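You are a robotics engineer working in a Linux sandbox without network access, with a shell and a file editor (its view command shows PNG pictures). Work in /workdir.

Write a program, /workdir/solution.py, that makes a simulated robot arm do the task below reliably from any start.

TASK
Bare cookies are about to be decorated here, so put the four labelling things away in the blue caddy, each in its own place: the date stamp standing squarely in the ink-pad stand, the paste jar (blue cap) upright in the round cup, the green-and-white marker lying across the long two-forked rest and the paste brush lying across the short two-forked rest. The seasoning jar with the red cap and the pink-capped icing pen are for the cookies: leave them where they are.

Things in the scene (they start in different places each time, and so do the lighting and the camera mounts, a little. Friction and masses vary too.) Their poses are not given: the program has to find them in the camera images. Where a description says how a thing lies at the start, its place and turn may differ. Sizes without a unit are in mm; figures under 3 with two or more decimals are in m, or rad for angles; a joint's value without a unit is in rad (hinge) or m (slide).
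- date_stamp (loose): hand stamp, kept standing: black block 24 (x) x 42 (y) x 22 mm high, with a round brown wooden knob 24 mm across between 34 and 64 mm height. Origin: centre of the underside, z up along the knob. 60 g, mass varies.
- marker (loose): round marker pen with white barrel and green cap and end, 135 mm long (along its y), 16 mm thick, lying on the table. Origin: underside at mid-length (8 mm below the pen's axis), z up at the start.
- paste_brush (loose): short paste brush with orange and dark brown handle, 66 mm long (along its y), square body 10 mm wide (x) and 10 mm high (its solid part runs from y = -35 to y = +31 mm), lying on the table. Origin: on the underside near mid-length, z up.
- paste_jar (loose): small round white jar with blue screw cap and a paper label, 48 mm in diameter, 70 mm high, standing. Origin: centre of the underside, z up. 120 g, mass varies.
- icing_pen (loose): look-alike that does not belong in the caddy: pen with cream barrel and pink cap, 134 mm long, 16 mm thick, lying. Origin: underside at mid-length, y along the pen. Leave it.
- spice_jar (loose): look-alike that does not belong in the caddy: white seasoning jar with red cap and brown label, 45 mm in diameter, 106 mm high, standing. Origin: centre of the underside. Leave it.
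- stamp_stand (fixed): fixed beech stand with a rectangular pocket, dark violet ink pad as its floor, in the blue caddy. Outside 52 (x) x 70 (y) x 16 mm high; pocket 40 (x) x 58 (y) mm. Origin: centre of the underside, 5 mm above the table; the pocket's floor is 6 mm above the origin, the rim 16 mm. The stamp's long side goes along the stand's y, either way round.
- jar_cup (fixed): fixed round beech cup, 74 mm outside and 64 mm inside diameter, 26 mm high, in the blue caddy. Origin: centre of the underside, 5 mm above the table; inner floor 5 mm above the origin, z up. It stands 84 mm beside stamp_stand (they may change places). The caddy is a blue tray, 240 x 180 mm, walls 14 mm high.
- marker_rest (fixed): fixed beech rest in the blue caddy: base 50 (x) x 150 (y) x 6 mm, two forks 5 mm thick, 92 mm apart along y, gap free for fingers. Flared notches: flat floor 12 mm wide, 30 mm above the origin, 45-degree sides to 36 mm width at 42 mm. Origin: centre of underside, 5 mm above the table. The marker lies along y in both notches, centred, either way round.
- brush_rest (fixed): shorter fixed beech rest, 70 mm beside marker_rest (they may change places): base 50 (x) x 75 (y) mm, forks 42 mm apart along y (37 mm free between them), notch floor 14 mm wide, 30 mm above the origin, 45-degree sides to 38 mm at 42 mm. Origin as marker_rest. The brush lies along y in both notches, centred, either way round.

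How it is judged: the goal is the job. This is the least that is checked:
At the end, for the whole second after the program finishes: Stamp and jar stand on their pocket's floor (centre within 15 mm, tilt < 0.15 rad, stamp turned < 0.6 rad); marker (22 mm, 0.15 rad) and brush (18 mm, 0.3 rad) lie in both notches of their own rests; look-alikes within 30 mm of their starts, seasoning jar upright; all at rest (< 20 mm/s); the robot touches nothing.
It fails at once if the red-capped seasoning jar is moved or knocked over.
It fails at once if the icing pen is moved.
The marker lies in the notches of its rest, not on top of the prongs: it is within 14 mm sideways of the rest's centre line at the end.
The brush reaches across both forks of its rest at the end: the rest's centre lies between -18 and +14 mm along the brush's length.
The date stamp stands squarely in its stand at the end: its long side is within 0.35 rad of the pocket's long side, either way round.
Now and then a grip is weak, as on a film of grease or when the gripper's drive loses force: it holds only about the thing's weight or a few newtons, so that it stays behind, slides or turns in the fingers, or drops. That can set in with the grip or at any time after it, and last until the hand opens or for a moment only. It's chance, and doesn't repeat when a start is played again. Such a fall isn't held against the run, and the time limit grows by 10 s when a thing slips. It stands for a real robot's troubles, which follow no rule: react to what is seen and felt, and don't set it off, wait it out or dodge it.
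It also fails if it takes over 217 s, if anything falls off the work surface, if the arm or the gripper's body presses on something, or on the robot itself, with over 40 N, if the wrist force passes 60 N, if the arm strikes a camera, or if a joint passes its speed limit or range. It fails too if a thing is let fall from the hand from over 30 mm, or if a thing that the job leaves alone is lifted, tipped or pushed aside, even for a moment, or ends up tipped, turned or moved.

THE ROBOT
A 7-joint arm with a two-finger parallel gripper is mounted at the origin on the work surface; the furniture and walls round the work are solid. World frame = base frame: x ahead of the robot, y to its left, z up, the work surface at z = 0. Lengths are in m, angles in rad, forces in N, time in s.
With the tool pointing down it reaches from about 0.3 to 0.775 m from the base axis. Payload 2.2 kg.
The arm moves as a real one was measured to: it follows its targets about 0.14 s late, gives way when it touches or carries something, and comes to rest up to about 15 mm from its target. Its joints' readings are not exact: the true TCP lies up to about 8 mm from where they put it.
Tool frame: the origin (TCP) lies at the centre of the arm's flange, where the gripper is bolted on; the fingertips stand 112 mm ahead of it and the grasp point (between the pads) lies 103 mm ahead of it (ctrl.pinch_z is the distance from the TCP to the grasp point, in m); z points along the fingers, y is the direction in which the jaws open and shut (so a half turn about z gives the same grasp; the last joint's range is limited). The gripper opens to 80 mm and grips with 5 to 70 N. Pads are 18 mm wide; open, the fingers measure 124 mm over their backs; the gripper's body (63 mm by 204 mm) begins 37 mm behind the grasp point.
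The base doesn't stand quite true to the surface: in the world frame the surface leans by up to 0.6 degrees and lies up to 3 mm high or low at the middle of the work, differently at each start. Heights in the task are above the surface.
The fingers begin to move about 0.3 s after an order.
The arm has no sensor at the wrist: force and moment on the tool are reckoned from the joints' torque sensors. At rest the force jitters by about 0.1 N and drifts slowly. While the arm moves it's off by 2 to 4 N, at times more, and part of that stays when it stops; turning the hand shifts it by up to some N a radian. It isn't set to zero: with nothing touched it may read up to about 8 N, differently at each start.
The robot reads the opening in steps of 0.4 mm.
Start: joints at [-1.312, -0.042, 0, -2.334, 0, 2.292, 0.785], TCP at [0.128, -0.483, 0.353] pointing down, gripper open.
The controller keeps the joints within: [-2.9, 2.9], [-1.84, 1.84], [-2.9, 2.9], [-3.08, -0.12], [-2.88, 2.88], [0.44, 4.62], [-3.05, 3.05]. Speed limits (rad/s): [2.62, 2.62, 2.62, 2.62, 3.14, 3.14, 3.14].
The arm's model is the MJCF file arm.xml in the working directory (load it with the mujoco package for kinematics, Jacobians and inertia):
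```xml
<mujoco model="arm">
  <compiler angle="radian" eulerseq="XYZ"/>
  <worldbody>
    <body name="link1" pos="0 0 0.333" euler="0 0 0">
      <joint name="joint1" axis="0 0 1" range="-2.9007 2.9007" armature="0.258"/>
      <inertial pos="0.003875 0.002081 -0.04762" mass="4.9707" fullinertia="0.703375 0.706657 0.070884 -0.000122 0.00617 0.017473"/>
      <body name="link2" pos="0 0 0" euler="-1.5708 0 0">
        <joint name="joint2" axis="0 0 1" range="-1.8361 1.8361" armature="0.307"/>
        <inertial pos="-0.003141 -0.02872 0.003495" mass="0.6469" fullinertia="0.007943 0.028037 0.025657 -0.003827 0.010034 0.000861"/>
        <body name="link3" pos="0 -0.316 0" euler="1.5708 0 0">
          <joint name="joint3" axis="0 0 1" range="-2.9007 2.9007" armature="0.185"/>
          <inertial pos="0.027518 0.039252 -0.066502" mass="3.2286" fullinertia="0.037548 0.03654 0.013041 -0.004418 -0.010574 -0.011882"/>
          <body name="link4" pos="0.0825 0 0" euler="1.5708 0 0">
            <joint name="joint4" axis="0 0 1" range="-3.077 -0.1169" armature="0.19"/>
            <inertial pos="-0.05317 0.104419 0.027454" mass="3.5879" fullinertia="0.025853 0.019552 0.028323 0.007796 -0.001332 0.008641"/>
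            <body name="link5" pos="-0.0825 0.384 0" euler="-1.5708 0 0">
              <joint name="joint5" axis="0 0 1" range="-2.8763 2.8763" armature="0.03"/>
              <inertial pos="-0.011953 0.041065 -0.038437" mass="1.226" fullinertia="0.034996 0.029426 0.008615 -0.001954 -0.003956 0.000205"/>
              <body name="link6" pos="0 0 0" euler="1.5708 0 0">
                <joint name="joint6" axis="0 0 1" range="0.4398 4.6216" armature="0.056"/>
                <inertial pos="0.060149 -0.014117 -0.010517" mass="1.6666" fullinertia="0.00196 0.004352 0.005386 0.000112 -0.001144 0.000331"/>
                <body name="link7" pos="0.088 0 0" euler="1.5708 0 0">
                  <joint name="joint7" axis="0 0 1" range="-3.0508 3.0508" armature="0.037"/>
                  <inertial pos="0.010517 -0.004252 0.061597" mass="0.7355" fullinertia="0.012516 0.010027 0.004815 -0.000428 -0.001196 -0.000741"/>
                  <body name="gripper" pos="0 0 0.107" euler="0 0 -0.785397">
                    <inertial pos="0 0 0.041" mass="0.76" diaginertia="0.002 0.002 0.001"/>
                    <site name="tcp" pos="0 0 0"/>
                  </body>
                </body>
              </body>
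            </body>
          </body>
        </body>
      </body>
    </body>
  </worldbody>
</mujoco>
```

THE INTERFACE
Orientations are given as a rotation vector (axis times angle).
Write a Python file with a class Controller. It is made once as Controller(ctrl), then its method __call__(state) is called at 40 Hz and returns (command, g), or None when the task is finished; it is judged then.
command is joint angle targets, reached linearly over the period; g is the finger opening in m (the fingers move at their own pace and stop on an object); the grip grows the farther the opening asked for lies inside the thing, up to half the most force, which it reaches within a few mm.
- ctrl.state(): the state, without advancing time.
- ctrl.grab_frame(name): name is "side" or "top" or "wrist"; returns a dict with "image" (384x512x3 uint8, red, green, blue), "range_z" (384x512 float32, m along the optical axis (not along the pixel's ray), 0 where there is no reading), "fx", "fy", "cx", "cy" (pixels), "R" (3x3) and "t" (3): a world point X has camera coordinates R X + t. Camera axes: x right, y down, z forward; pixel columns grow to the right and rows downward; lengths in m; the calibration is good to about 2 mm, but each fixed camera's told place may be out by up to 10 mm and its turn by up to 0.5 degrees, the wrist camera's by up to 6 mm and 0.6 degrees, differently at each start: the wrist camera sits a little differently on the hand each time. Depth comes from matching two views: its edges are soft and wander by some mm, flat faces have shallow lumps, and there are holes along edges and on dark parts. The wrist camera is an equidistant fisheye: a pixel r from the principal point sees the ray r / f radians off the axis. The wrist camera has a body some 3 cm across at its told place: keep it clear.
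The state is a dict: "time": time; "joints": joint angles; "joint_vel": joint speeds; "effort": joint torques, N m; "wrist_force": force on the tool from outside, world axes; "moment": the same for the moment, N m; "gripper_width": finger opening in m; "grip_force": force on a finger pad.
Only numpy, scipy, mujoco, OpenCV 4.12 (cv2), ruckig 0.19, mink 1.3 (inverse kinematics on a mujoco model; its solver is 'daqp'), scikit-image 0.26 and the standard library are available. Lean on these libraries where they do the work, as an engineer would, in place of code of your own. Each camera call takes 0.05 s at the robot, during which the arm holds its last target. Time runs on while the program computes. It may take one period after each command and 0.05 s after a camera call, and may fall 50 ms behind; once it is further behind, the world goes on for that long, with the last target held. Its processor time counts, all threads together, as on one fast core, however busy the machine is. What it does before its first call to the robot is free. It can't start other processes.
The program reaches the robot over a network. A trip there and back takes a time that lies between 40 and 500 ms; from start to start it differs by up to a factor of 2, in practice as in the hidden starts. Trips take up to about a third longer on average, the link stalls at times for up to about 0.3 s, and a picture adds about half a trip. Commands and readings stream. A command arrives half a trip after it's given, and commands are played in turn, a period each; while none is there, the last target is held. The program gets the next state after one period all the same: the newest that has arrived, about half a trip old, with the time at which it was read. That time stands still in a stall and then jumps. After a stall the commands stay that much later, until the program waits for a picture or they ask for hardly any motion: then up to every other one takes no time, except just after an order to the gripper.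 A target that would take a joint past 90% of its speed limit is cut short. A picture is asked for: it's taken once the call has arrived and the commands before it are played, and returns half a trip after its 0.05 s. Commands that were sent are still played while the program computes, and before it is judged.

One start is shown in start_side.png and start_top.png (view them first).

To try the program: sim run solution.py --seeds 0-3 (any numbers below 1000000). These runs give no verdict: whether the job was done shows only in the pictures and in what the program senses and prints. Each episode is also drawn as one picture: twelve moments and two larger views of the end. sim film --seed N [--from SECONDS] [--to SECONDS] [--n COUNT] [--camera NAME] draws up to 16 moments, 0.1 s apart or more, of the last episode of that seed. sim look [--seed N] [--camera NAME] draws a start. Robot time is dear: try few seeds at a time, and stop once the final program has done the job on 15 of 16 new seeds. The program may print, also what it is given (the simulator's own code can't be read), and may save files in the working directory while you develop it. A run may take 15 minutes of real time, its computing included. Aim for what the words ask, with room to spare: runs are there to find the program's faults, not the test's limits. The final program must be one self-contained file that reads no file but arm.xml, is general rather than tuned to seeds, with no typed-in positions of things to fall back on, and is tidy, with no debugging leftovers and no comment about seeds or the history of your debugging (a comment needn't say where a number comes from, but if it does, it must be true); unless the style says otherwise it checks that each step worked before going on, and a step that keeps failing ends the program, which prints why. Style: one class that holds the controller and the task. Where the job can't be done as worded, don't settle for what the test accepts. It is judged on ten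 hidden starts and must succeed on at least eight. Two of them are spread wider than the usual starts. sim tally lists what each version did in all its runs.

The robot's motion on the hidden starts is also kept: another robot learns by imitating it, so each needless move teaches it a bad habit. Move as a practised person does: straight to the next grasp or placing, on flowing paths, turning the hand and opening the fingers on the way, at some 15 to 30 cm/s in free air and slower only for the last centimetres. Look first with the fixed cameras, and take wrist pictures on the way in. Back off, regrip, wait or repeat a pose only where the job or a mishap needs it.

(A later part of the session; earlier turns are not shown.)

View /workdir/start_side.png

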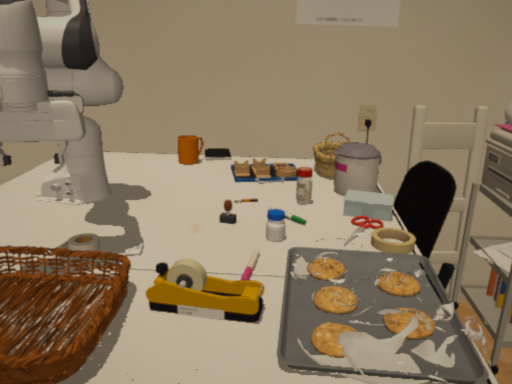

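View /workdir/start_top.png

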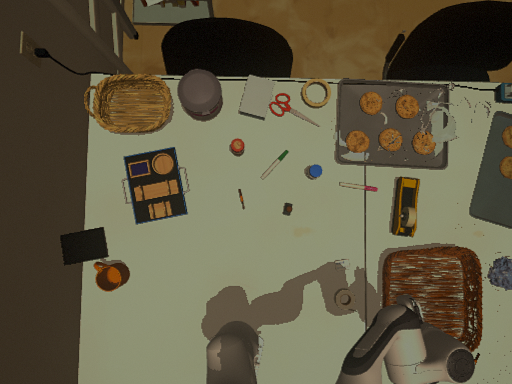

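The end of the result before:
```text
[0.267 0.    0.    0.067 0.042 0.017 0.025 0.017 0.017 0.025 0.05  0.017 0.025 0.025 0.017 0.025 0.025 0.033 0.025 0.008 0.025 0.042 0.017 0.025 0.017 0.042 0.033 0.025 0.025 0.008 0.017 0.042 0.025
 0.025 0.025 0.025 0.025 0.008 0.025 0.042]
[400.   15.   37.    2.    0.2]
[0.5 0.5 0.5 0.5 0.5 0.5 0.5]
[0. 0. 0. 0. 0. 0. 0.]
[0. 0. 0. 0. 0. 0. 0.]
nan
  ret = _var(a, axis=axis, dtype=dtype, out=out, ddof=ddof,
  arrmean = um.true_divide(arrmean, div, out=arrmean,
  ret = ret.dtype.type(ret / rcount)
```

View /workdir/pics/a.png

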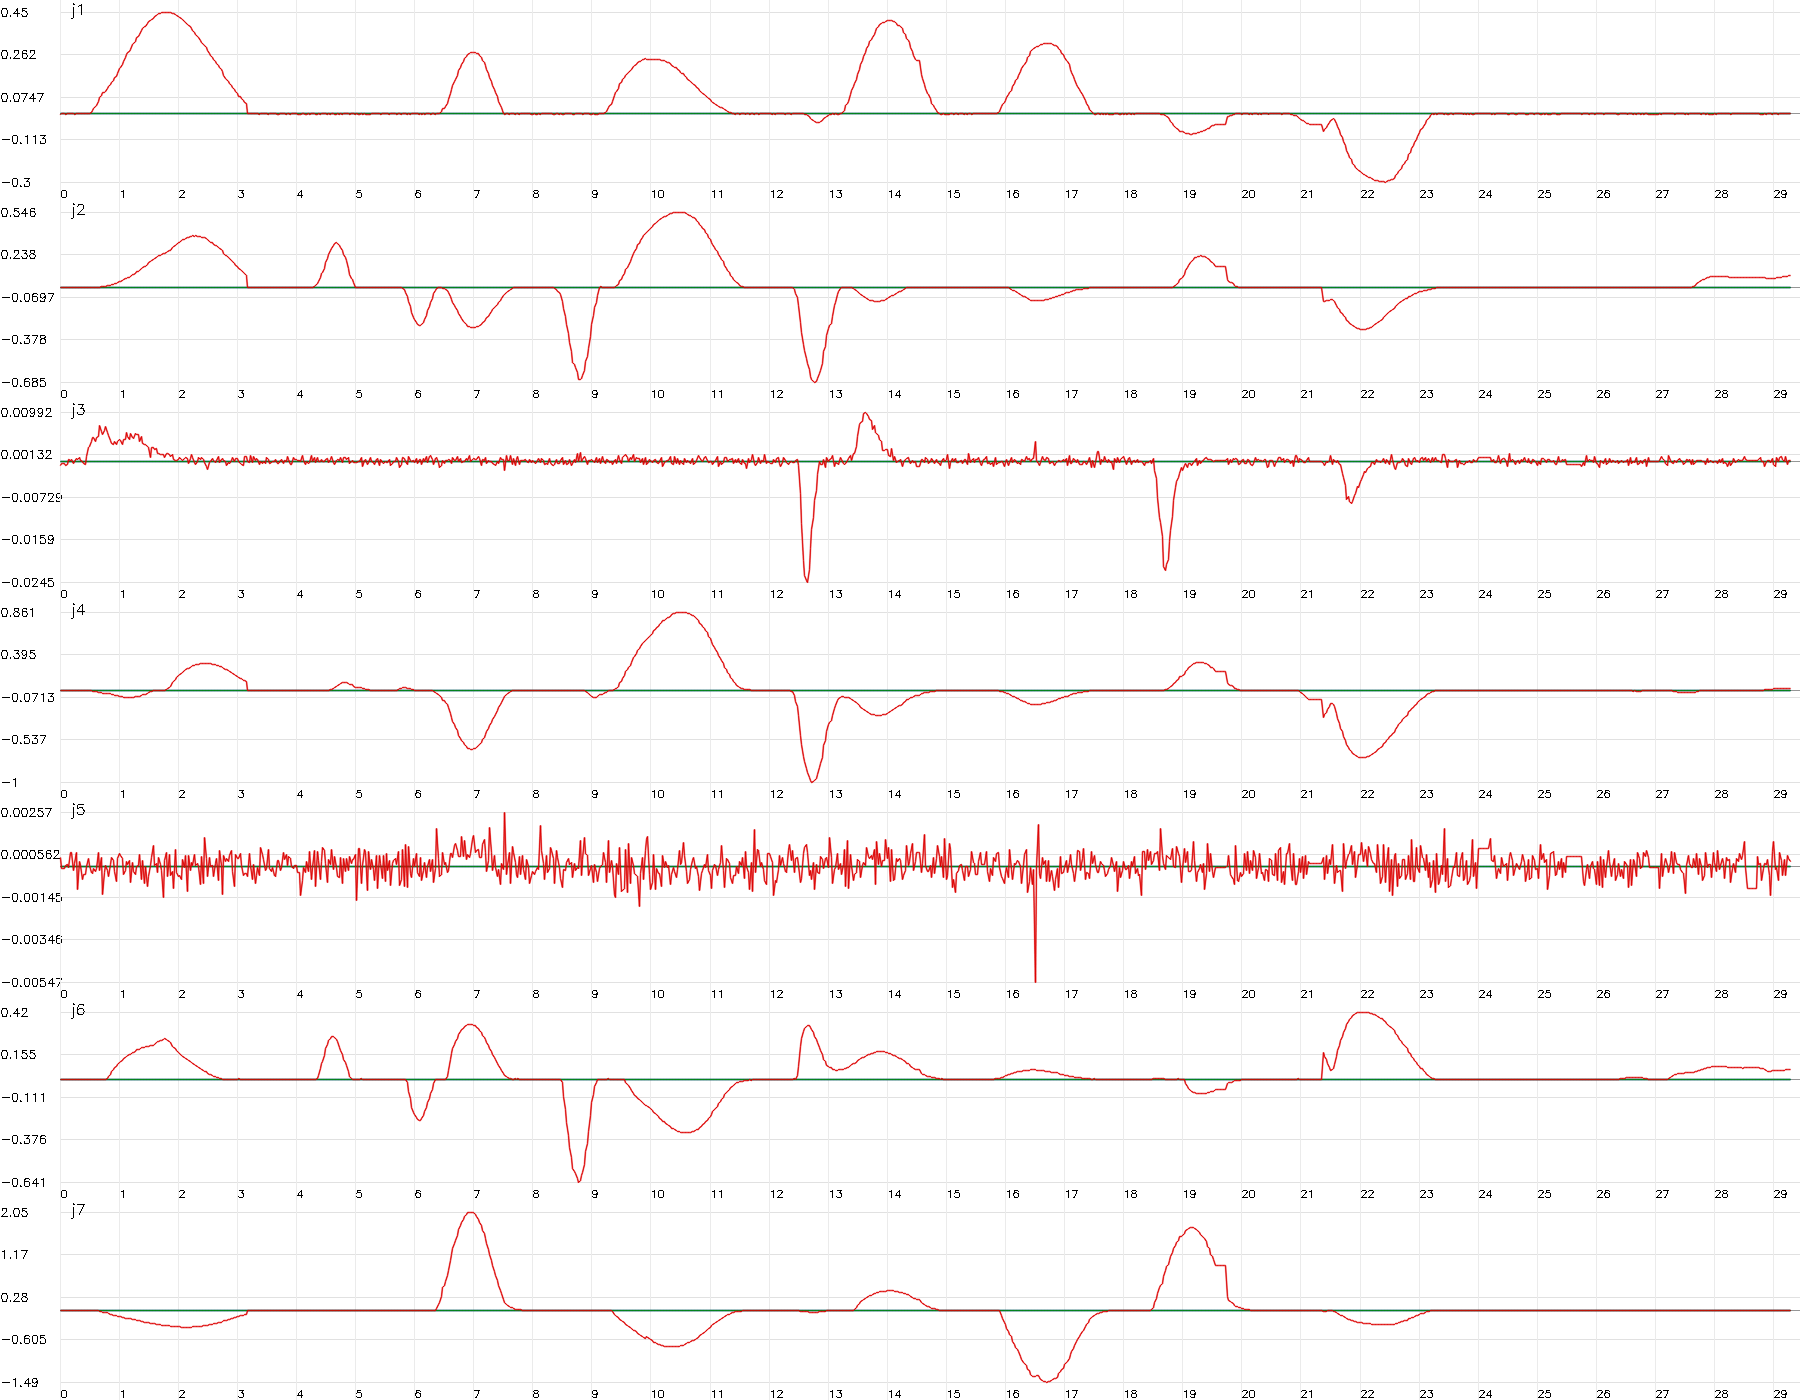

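```bash
cd /workdir; python - <<'E'
s=open('dev/id.py').read()
s=s.replace("bad=np.where(o<np.median(o)-.03)[0]\n    if len(bad): ok[a+bad[0]:b]=False","bad=np.where(o[5:]<np.median(o)-.06)[0]; ok[a:a+4]=False; seg[a:b]=ks.index(a)\n    if len(bad): ok[a+bad[0]:b]=False")
s=s.replace("off=np.zeros","seg=np.zeros(len(t),int); off=np.zeros").replace("n+off+lag","n+off+lag+x[26:][seg]").replace("[0]*14,","[0]*14+[0]*len(ks),").replace("return ((tau(x)-np.sign(V)*x[5:12]-V*x[12:19]-x[19:26])[mv])","return np.r_[(tau(x)-np.sign(V)*x[5:12]-V*x[12:19]-x[19:26])[mv],x[26:]*30,x[12:26]*.5]")
open('dev/id.py','w').write(s)
E
python dev/id.py
```

View /workdir/pics/a.png

```text
[0.267 0.    0.    0.067 0.042 0.017 0.025 0.017 0.017 0.025 0.05  0.017 0.025 0.025 0.017 0.025 0.025 0.033 0.025 0.008 0.025 0.042 0.017 0.025 0.017 0.042 0.033 0.025 0.025 0.008 0.017 0.042 0.025
 0.025 0.025 0.025 0.025 0.008 0.025 0.042]
[359.28   17.227  33.557   2.611   0.247]
[  0.517   1.491   0.452   0.725 -44.706   0.543   0.458]
[ 1.633  0.033  0.005  0.848 -0.     0.367 -0.251]
[ 0.307 -1.228 -0.     0.395 -0.     0.072  0.119 -0.006  0.    -0.     0.003 -0.001  0.001 -0.002  0.     0.007  0.     0.   ]
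0.13325795644273677
```

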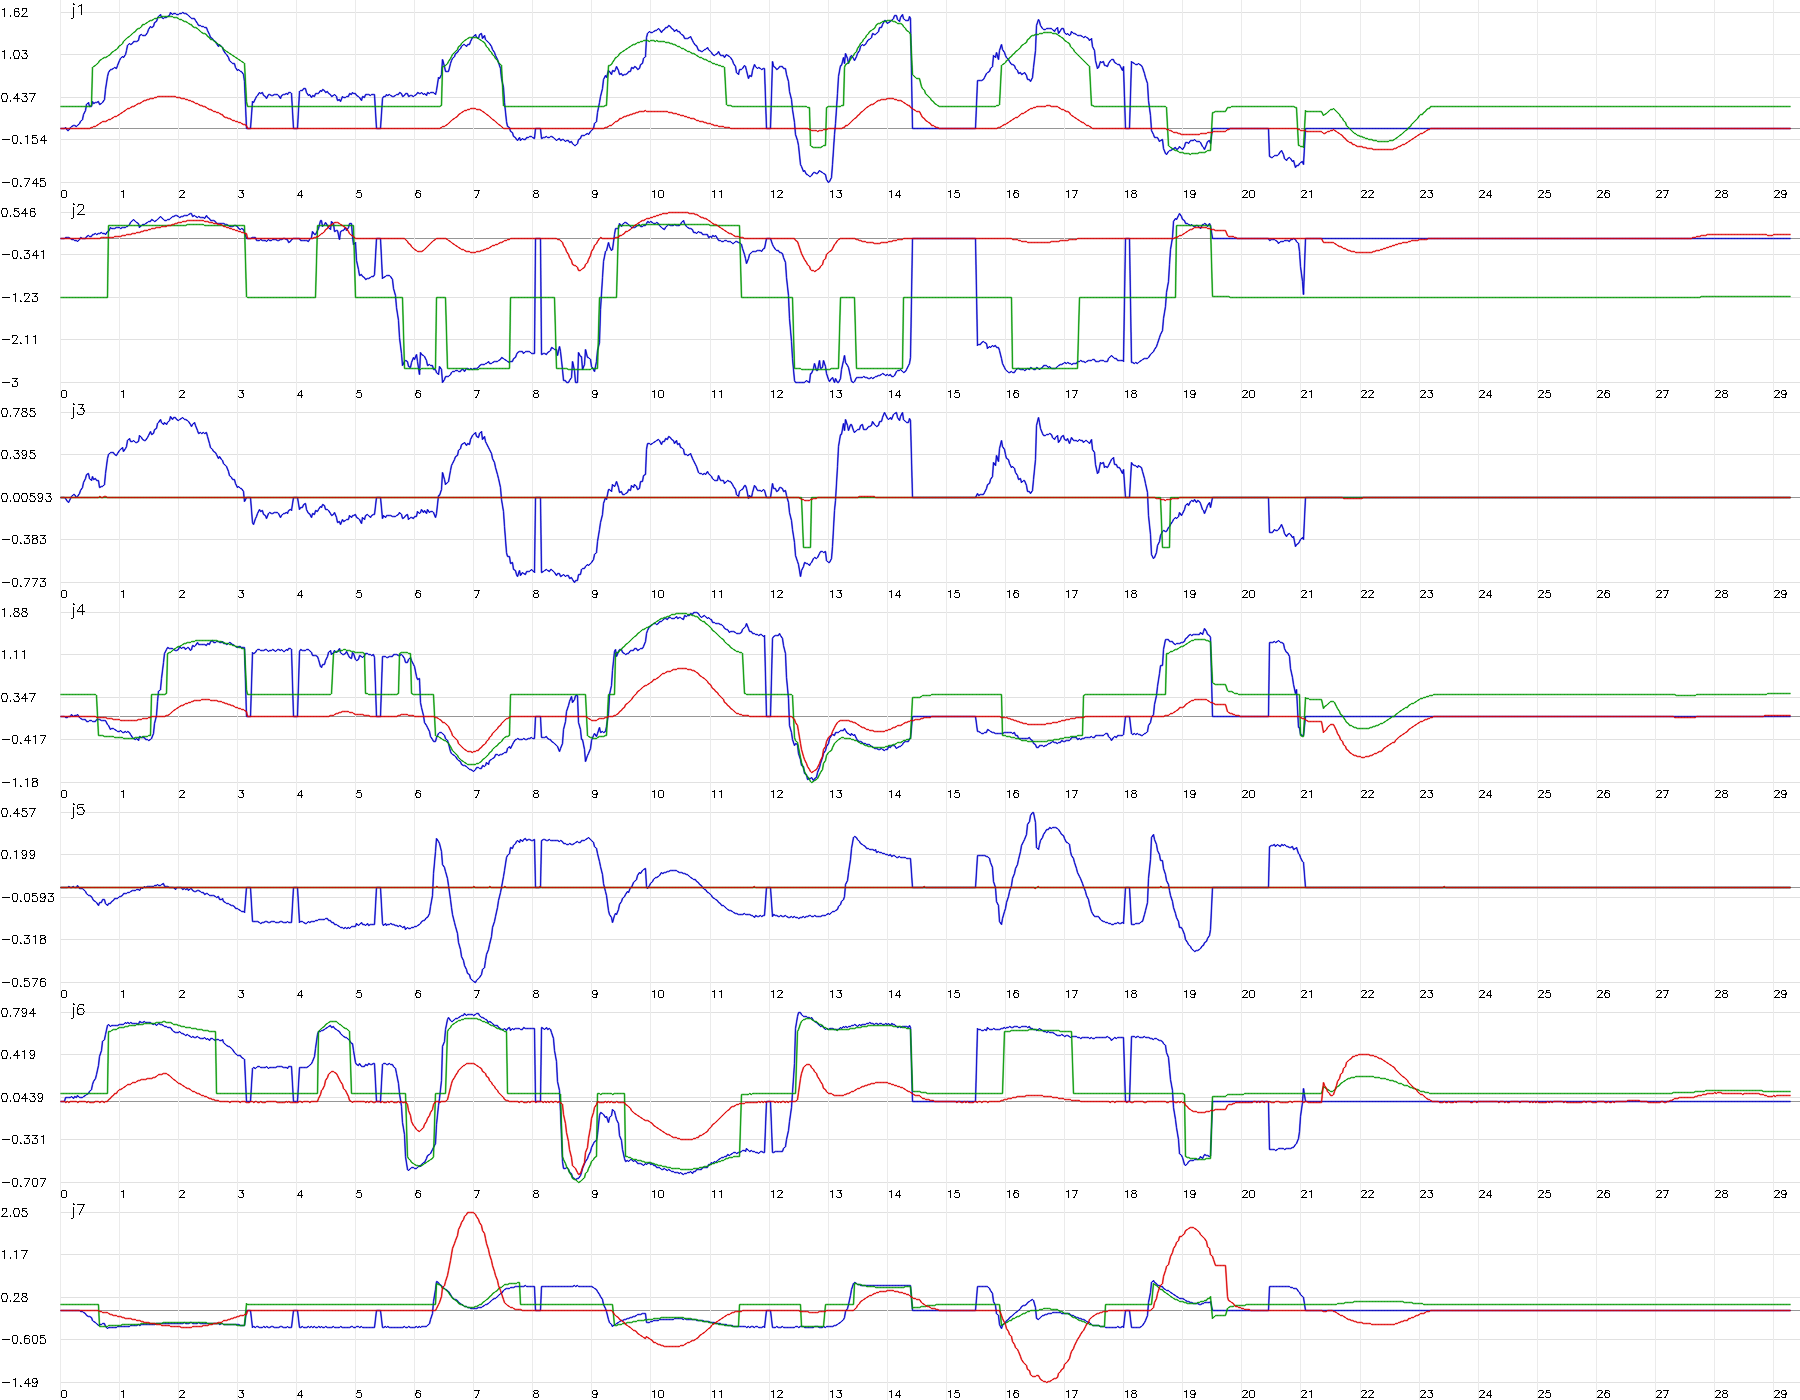

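```bash
cd /workdir; cat > dev/util.py <<'E'
import pickle,cv2,numpy as np,mujoco
np.set_printoptions(precision=4,suppress=True,linewidth=200)
m=mujoco.MjModel.from_xml_path('/workdir/arm.xml');d=mujoco.MjData(m)
def fk(q):
    d.qpos[:]=q; mujoco.mj_kinematics(m,d); R=d.site_xmat[0].reshape(3,3).copy(); return d.site_xpos[0]+R[:,2]*.1034,R
def cloud(f,fish=False):
    v,u=np.mgrid[:384,:512]
    x=(u-f['cx'])/f['fx']; y=(v-f['cy'])/f['fy']
    if fish:
        r=np.hypot(x,y); k=np.tan(r)/np.maximum(r,1e-9); x=x*k;y=y*k
    z=f['range_z']
    return (np.stack([x*z,y*z,z],-1)-f['t'])@f['R']
def scat(P,C,ax,lim,s=6,grid=10):
    (a0,a1),(b0,b1)=lim; im=np.full((int((b1-b0)*s),int((a1-a0)*s),3),(255,235,235),np.uint8)
    for g in range(int(np.ceil(a0/grid)*grid),a1,grid): cv2.line(im,(int((g-a0)*s),0),(int((g-a0)*s),9999),(190,)*3 if g else (0,0,255)); cv2.putText(im,str(g),(int((g-a0)*s),10),0,.35,(0,0,0))
    for g in range(int(np.ceil(b0/grid)*grid),b1,grid): cv2.line(im,(0,int((b1-g)*s)),(9999,int((b1-g)*s)),(190,)*3 if g else (0,0,255)); cv2.putText(im,str(g),(0,int((b1-g)*s)),0,.35,(0,0,0))
    u=((P[:,ax[0]]*1000-a0)*s).astype(int);v=((b1-P[:,ax[1]]*1000)*s).astype(int);k=(u>=0)&(v>=0)&(u<im.shape[1]-1)&(v<im.shape[0]-1)
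    for i in(0,1):
        for j in (0,1): im[v[k]+i,u[k]+j]=C[k][:,::-1]
    return im
def tile(rows):
    R=[]
    for r in rows:
        H=max(i.shape[0] for i in r); R.append(np.hstack([cv2.copyMakeBorder(i,0,H-i.shape[0],0,4,0) for i in r]))
    W=max(i.shape[1] for i in R); return np.vstack([cv2.copyMakeBorder(i,0,4,0,W-i.shape[1],0) for i in R])
E
cat > dev/v5.py <<'E'
from util import *
log,fr=pickle.load(open('data/survey.pkl','rb'))
rows=[]
items=[(pickle.load(open(p,'rb'))) for p in ('data/cap0_981.pkl','data/cap1_980.pkl')]
items=[(i['wrist'],i['state']) for i in items]+[(fr[2][1],fr[2][2]),(fr[-1][1],fr[-1][2])]
for f,st in items:
    p,R=fk(st['joints']); P=((cloud(f,True)-p)@R)[f['range_z']>0]; C=f['image'][f['range_z']>0]
    k=(P[:,2]<.03)&(P[:,0]<.04)&(P[:,0]>-.03);P=P[k];C=C[k]
    rows.append([scat(P,C,(1,2),((-70,70),(-45,20))),scat(P,C,(0,2),((-25,40),(-45,20))),cv2.resize(f['image'][250:,80:430,::-1],None,fx=2,fy=2)])
cv2.imwrite('pics/a.png',tile(rows))
for tag,f,st,k in fr[1:]:
    P=cloud(f,True);m_=(f['range_z']>0)&(abs(P[...,2])<.012)
    for _ in range(5):
        A=np.c_[P[m_][:,:2],np.ones(m_.sum())];c=np.linalg.lstsq(A,P[m_][:,2],rcond=None)[0]
        h=P[...,2]-P[...,:2]@c[:2]-c[2]; m_&=abs(h)<.003
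    p,R=fk(st['joints']); print(tag,c[:2],'table z under hand',p[:2]@c[:2]+c[2],'pinch',p,h[m_].std())
E
python dev/v5.py
```

View /workdir/pics/a.png

```text
marker [0.0049 0.0081] table z under hand 0.009314569020700486 pinch [ 0.4837 -0.328   0.0899] 0.0006602378252761409
marker [0.0048 0.0081] table z under hand 0.009315898741504828 pinch [ 0.4839 -0.3281  0.09  ] 0.0006617912805212857
marker [0.0052 0.0089] table z under hand 0.008812094362359666 pinch [ 0.4852 -0.3289  0.0379] 0.0006554253925330348
brush [0.0159 0.0065] table z under hand 0.00889083451438256 pinch [ 0.4252 -0.1917  0.0617] 0.0006258830968844233
jar [0.0063 0.0096] table z under hand 0.011842151780035212 pinch [ 0.7276 -0.085   0.1476] 0.0006160378922857255
stamp [0.0057 0.0142] table z under hand 0.011929615537153233 pinch [0.5655 0.158  0.1236] 0.0005948171854694112
caddy [0.0004 0.0012] table z under hand 0.011684701932161144 pinch [0.4653 0.3013 0.1222] 0.00035935265627000217
caddy [0.0033 0.0137] table z under hand 0.012444909784458412 pinch [0.5362 0.2977 0.1187] 0.000583395708229589
table [0.0036 0.0144] table z under hand 0.009284281550366714 pinch [0.3532 0.0527 0.0515] 0.0006045552856648569
touch [0.0037 0.0154] table z under hand 0.008661960973901366 pinch [0.3457 0.0515 0.0139] 0.0006106246787910093
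```

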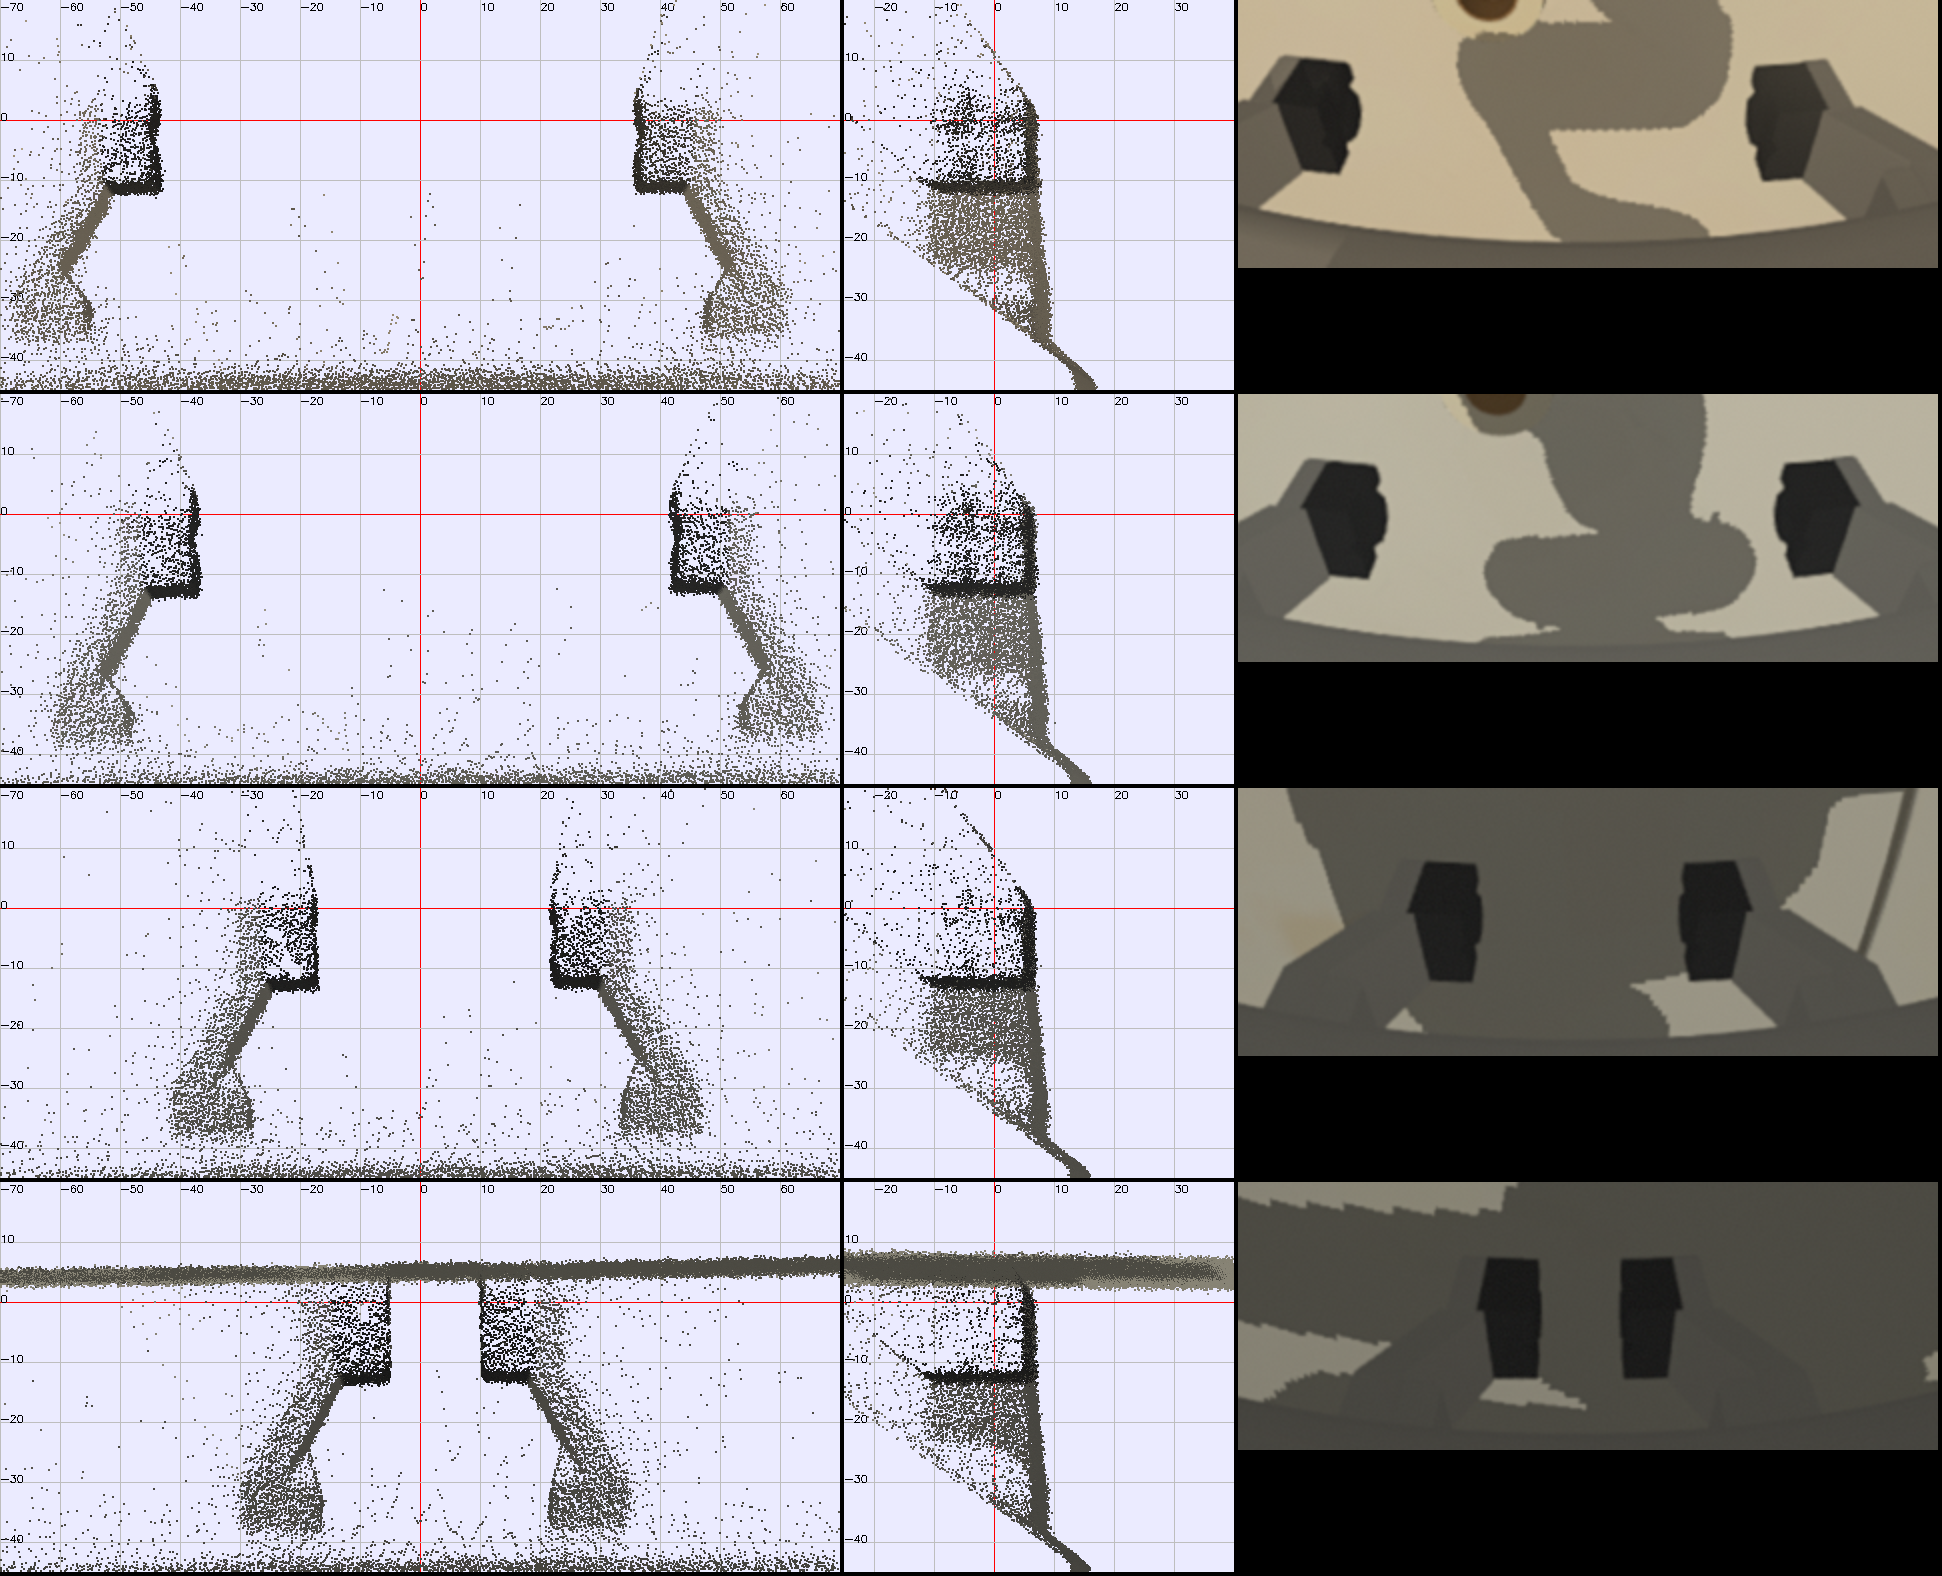

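```bash
cd /workdir; cat > dev/v6.py <<'E'
from util import *
from scipy.spatial.transform import Rotation as Ro
log,fr=pickle.load(open('data/survey.pkl','rb'))
def level(f):
    P=cloud(f,True);m_=(f['range_z']>0)&(abs(P[...,2]-.01)<.005)&(f['image'].max(2)>70)
    for _ in range(5):
        A=np.c_[P[m_][:,:2],np.ones(m_.sum())];c=np.linalg.lstsq(A,P[m_][:,2],rcond=None)[0]
        h=P[...,2]-P[...,:2]@c[:2]-c[2]; m_&=abs(h)<.002
    P[...,2]=h; return P,c
def ortho(f,c,z,ctr,yaw,hw,hh,s):
    v,u=np.mgrid[:int(2*hh*s),:int(2*hw*s)]; L=np.stack([u/s-hw,hh-v/s],-1)/1000
    xy=L@np.array([[np.cos(yaw),np.sin(yaw)],[-np.sin(yaw),np.cos(yaw)]])+ctr
    X=np.dstack([xy,xy@c[:2]+c[2]+z])@f['R'].T+f['t']; r=np.hypot(X[...,0],X[...,1]); k=np.arctan2(r,X[...,2])/r*f['fx']
    im=cv2.remap(f['image'][...,::-1].copy(),(X[...,0]*k+f['cx']).astype('f4'),(X[...,1]*k+f['cy']).astype('f4'),cv2.INTER_CUBIC)
    for g in range(-hw//10*10+10,hw,10): cv2.line(im,(int((g+hw)*s),0),(int((g+hw)*s),14),(0,0,255)); cv2.putText(im,str(g),(int((g+hw)*s),24),0,.35,(0,0,255))
    for g in range(-hh//10*10+10,hh,10): cv2.line(im,(0,int((hh-g)*s)),(14,int((hh-g)*s)),(0,0,255)); cv2.putText(im,str(g),(16,int((hh-g)*s)),0,.35,(0,0,255))
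    return im
if __name__=='__main__':
    f=fr[7][1];P,c=level(f);I=f['image'].astype(float);ok=f['range_z']>0
    blue=ok&(I[...,2]>1.5*I[...,0])&(I[...,1]>1.3*I[...,0])&(P[...,2]<.02)&(I[...,2]>60)
    (cx,cy),(w,h),a=cv2.minAreaRect(P[blue][:,:2].astype('f4'));print(cx,cy,w,h,a)
    a=np.radians(a if w>h else a-90)
    L=Ro.from_euler('z',-a).apply(P[ok]-[cx,cy,0]);C=f['image'][ok];k=(L[:,2]<.07)&(L[:,2]>.003)
    k2=k&(L[:,2]>.0135)
    r1=[scat(L[k2],C[k2],(0,1),((-130,130),(-120,120)),4),ortho(f,c,.011,[cx,cy],a,130,120,4)]
    r2=[scat(L[k],C[k],(0,2),((-130,130),(-5,60)),4),scat(L[k],C[k],(1,2),((-130,130),(-5,60)),4)]
    f=fr[3][1];P,c=level(f);I=f['image'].astype(float);ok=f['range_z']>0
    o=ok&(I[...,0]>3*I[...,2])&(I[...,0]>100)&(I[...,1]>1.5*I[...,2]);ctr=P[o].mean(0);print(ctr)
    L=P[ok]-[*ctr[:2],0];C=f['image'][ok];k=(abs(L[:,0])<.015)&(abs(L[:,1])<.05)
    r3=[ortho(f,c,.004,ctr[:2],np.pi/2,55,15,8),scat(L[k],C[k],(1,2),((-55,55),(-5,25)),8),scat(L[k],C[k],(0,2),((-15,15),(-5,25)),8)]
    f=fr[4][1];P,c=level(f);I=f['image'].astype(float);ok=f['range_z']>0
    o=ok&(I[...,0]>1.5*I[...,2])&(P[...,2]>.04);ctr=P[o].mean(0)
    L=P[ok]-[*ctr[:2],0];C=f['image'][ok];k=(abs(L[:,0])<.03)&(abs(L[:,1])<.03)
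    r4=[scat(L[k],C[k],a_,((-35,35),b),5) for a_,b in (((0,1),(-35,35)),((0,2),(-5,75)),((1,2),(-5,75)))]
    f=fr[5][1];P,c=level(f);I=f['image'].astype(float);ok=f['range_z']>0
    o=ok&(I[...,2]>2*I[...,0])&(P[...,2]>.04);ctr=P[o].mean(0)
    L=P[ok]-[*ctr[:2],0];C=f['image'][ok];k=(abs(L[:,0])<.04)&(abs(L[:,1])<.03)
    r4+=[scat(L[k],C[k],a_,((-35,35),b),5) for a_,b in (((0,1),(-35,35)),((0,2),(-5,75)))]
    cv2.imwrite('pics/a.png',tile([r1,r2,r3,r4]))
E
python dev/v6.py
```

View /workdir/pics/a.png

```text
0.4322241544723511 0.29504191875457764 0.18271800875663757 0.24113312363624573 78.18498229980469
[ 0.5379 -0.3082  0.0088]
```

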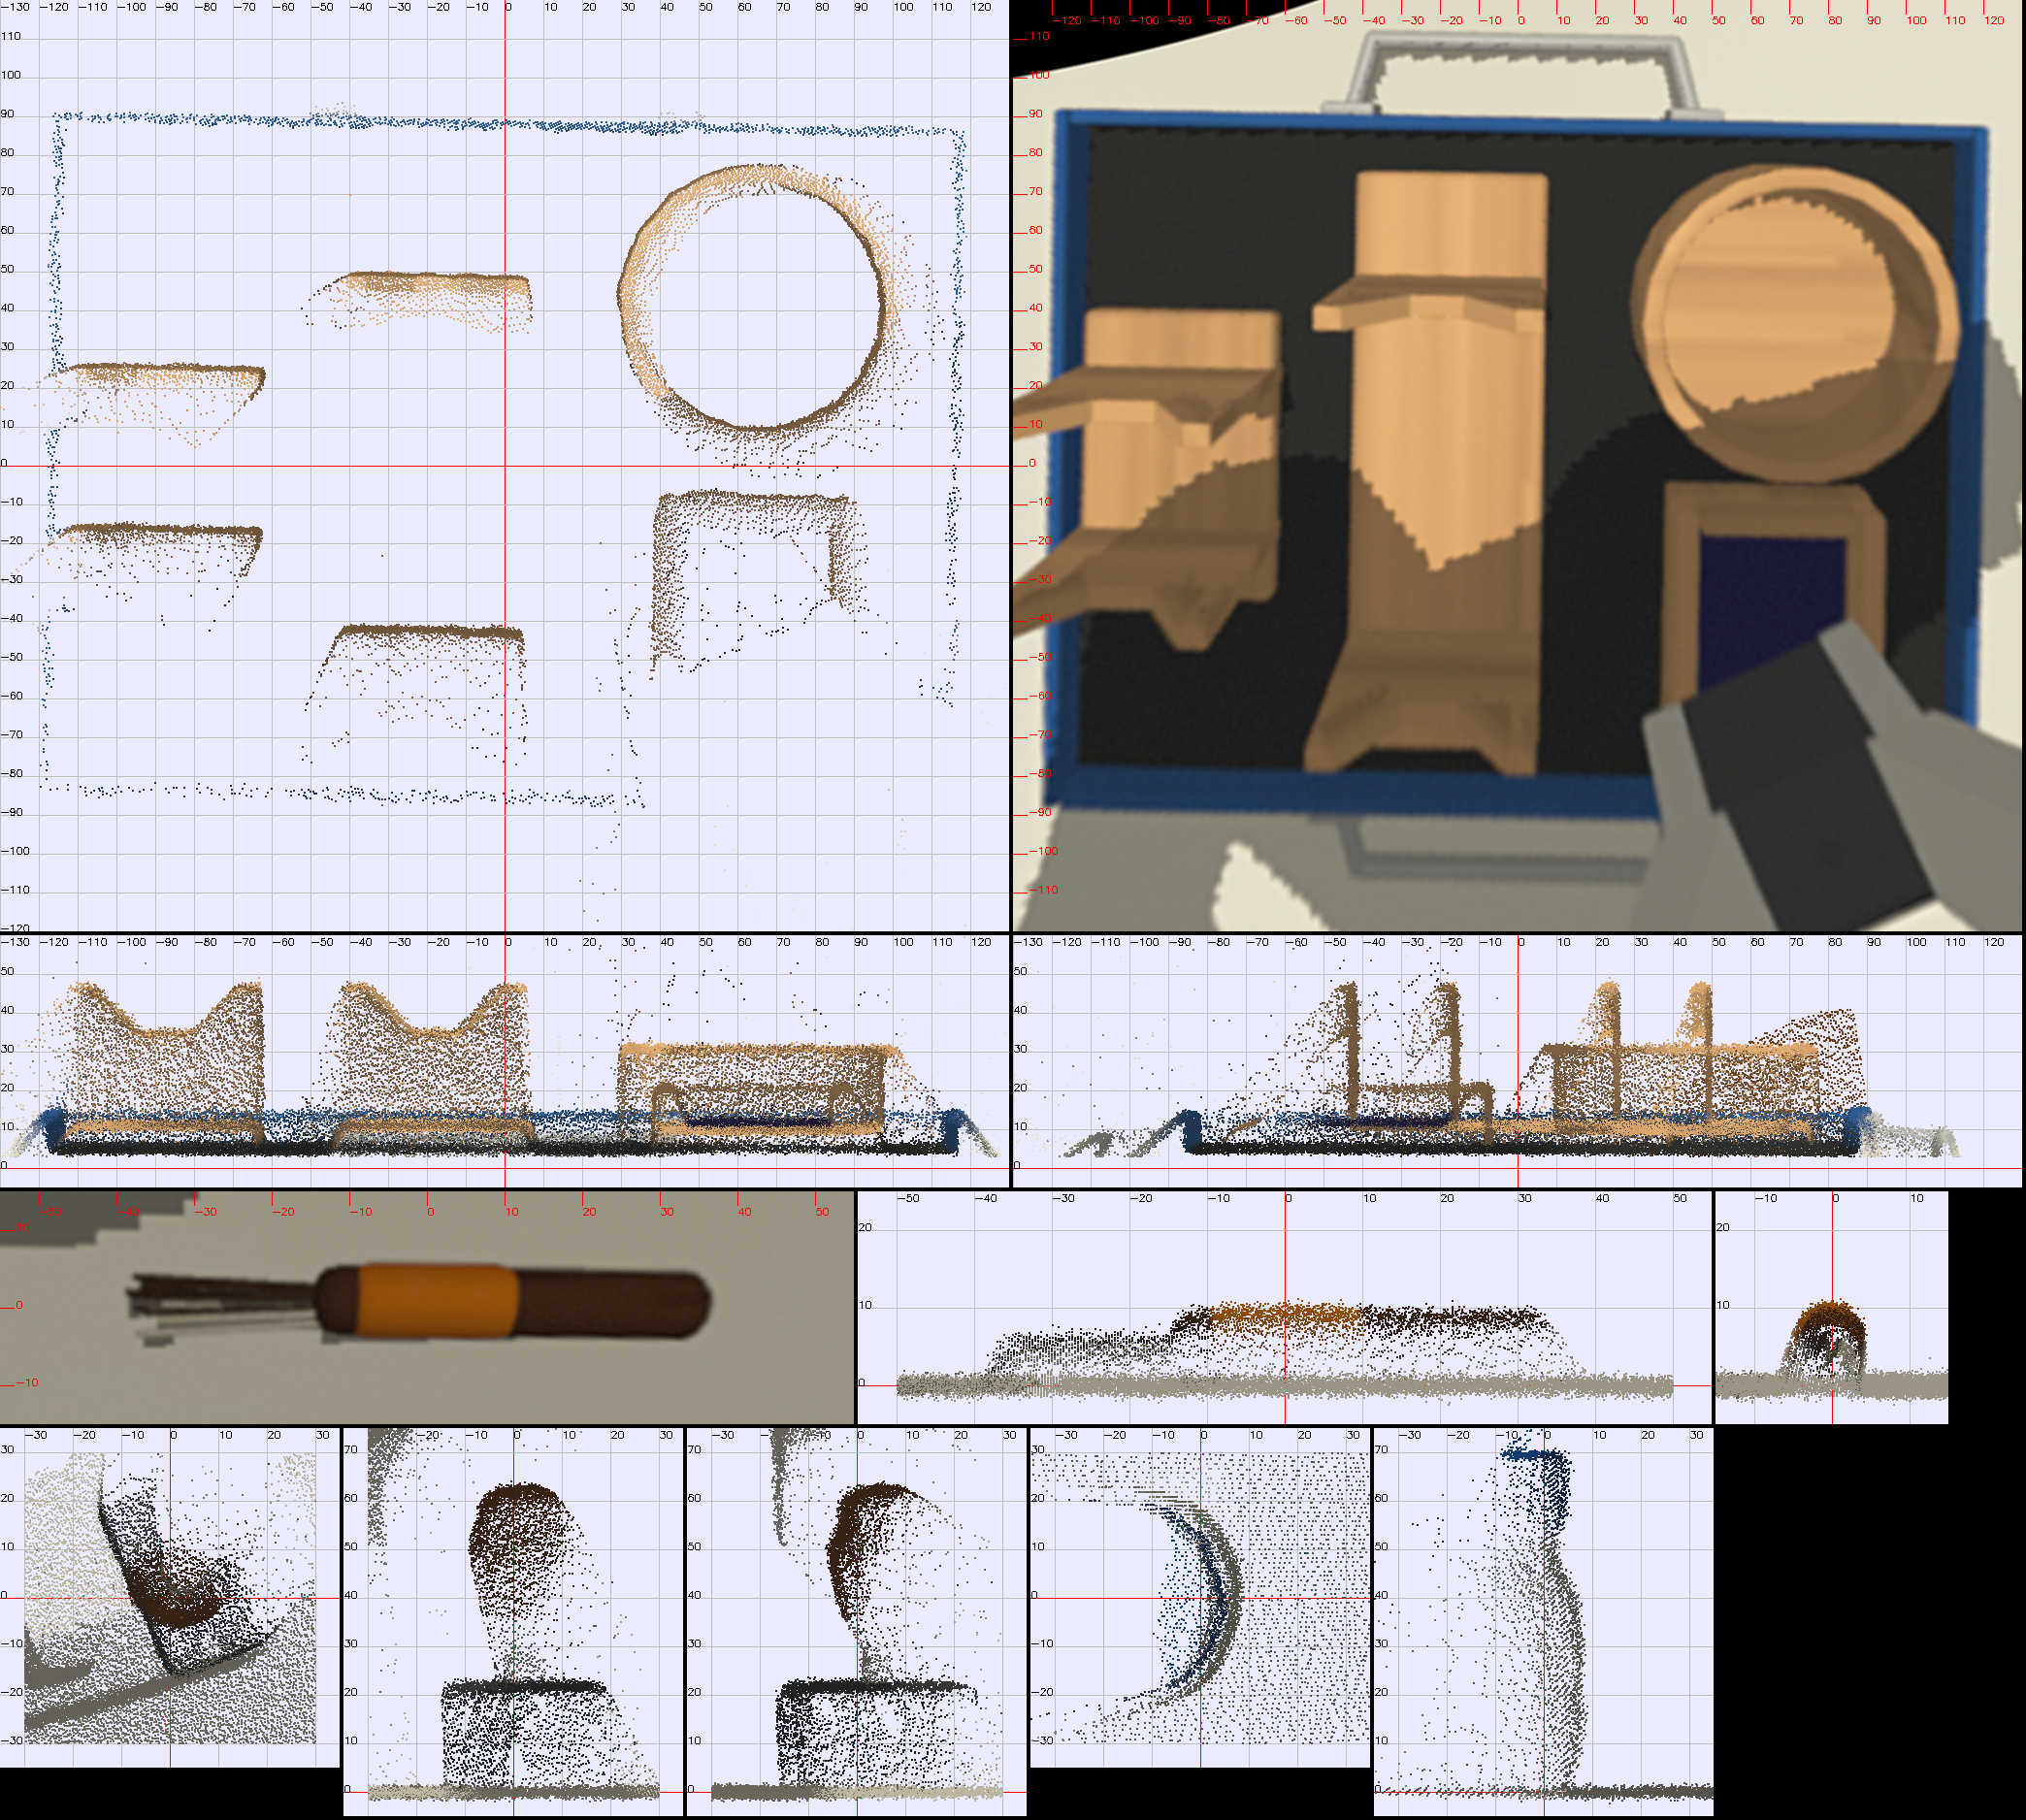

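```bash
cd /workdir; python - <<'E'
import cv2,numpy as np
ims=[cv2.resize(cv2.imread(f'looks/top_{s}.png')[115:245,120:380],None,fx=3.6,fy=3.6,interpolation=cv2.INTER_NEAREST) for s in (20,24,25,23,19,21)]
cv2.imwrite('pics/a.png',np.vstack([np.hstack(ims[i:i+2]) for i in (0,2,4)]))
E
```

View /workdir/pics/a.png

```bash
cd /workdir; cat > dev/cap.py <<'E'
import pickle, os, hashlib
class Controller:
    def __init__(s, ctrl): s.c=ctrl
    def __call__(s, st):
        out={n:s.c.grab_frame(n) for n in ('top','wrist')}; out['state']=s.c.state()
        k=hashlib.md5(out['top']['t'].tobytes()).hexdigest()[:6]; print(k)
        pickle.dump(out,open(f'/workdir/data/cap_{k}.pkl','wb'))
E
for r in 20-20 23-25 11-11; do sim run dev/cap.py --seeds $r | grep -v peaks; done
```

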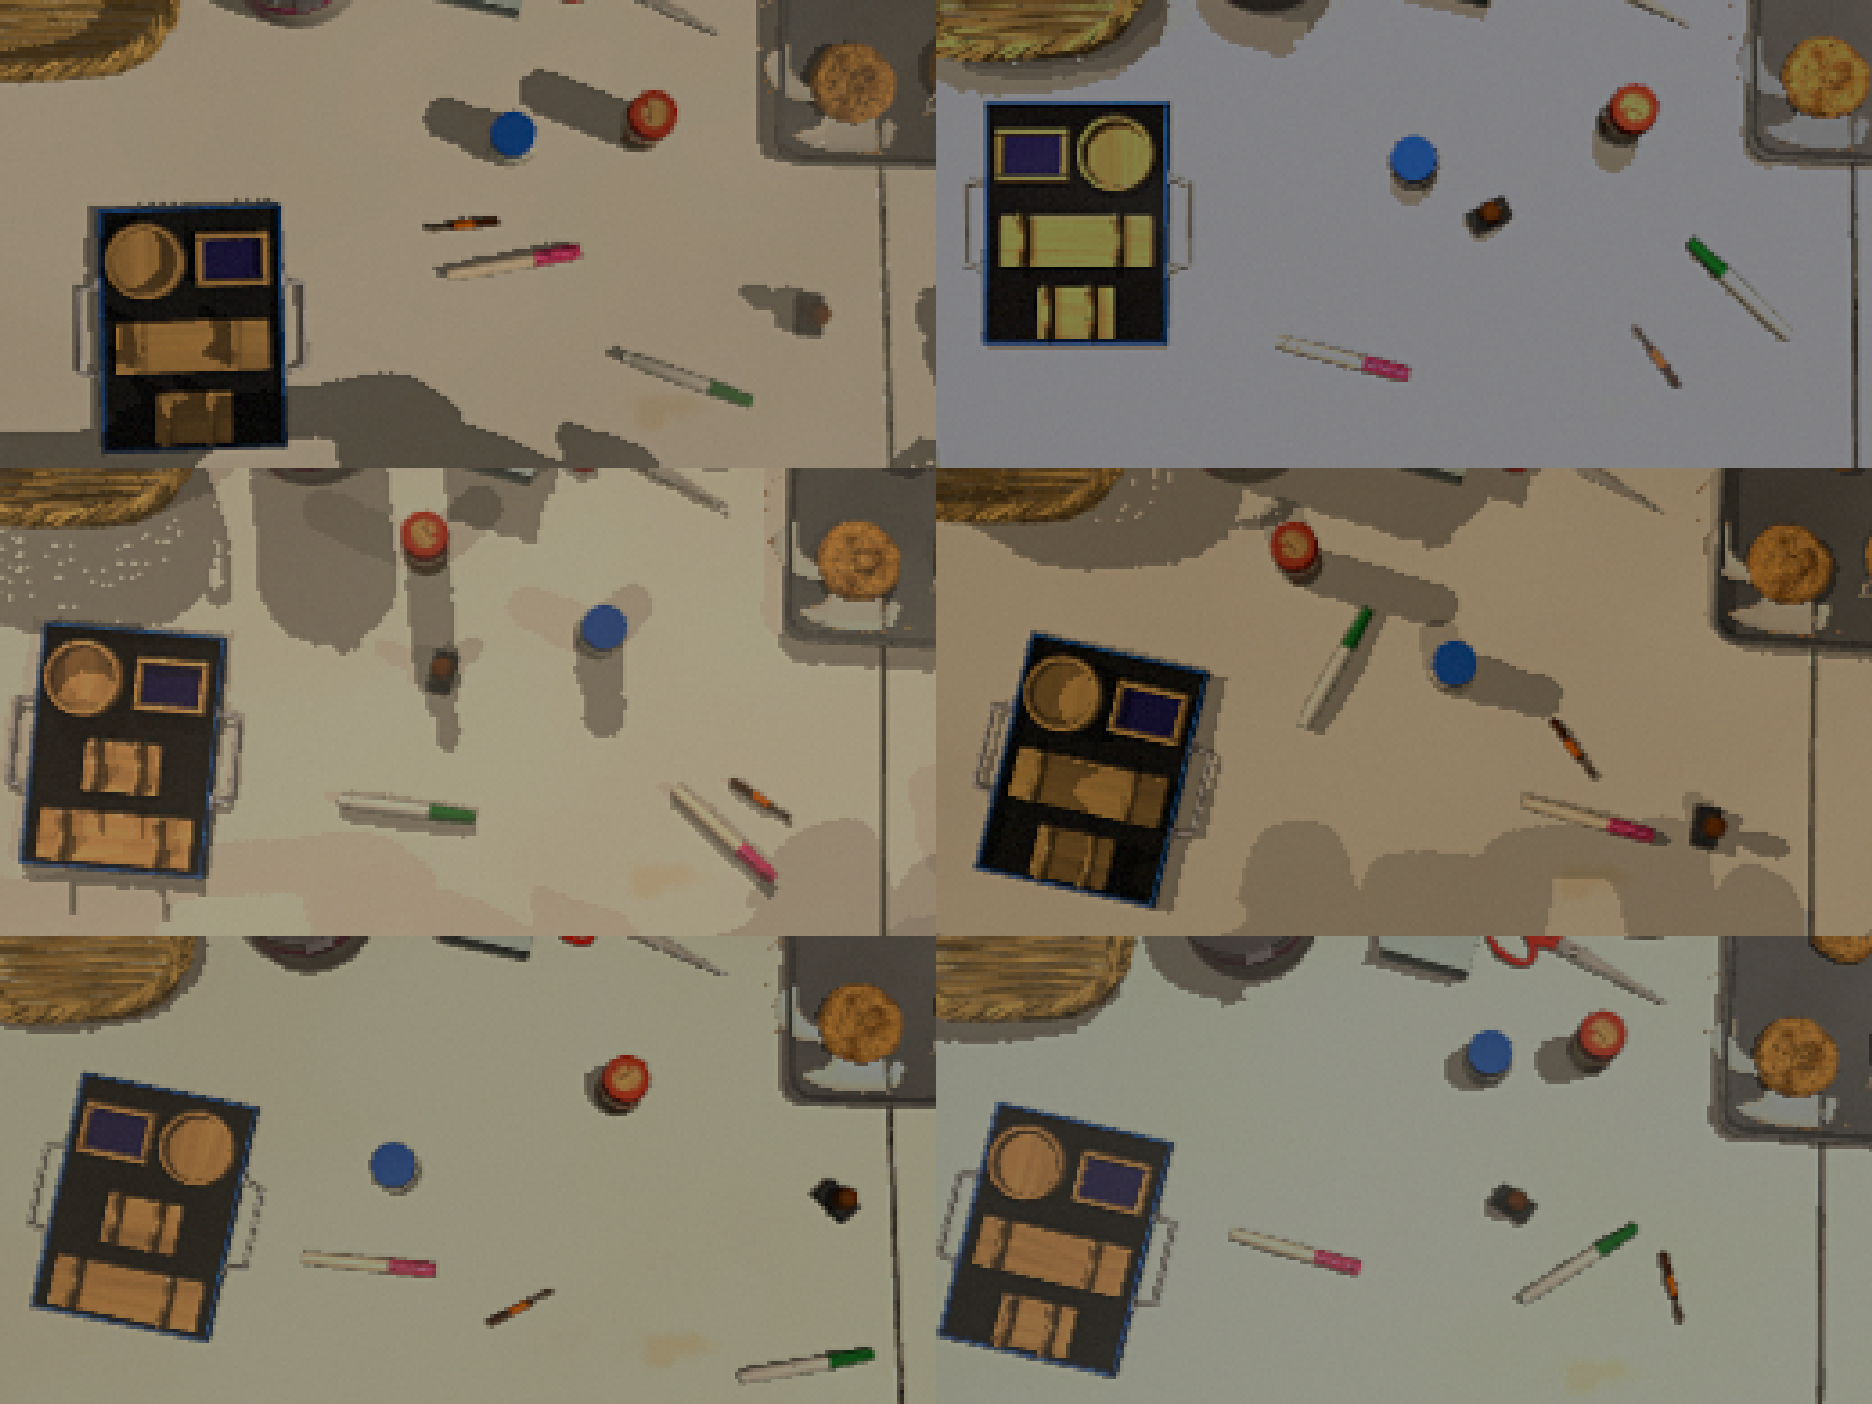

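```text
seed 20: ran (1.93 s)
  printed:
    adbacb
1 run
seed 23: ran (2.06 s, 0.12 s of it while the program computed)
  printed:
    983db9
seed 24: ran (2.2 s, 0.11 s of it while the program computed)
  printed:
    1fd1e8
seed 25: ran (2.45 s, 0.23 s of it while the program computed)
  printed:
    a98b5f
3 run
seed 11: ran (1.97 s)
  printed:
    2c25a3
1 run
```

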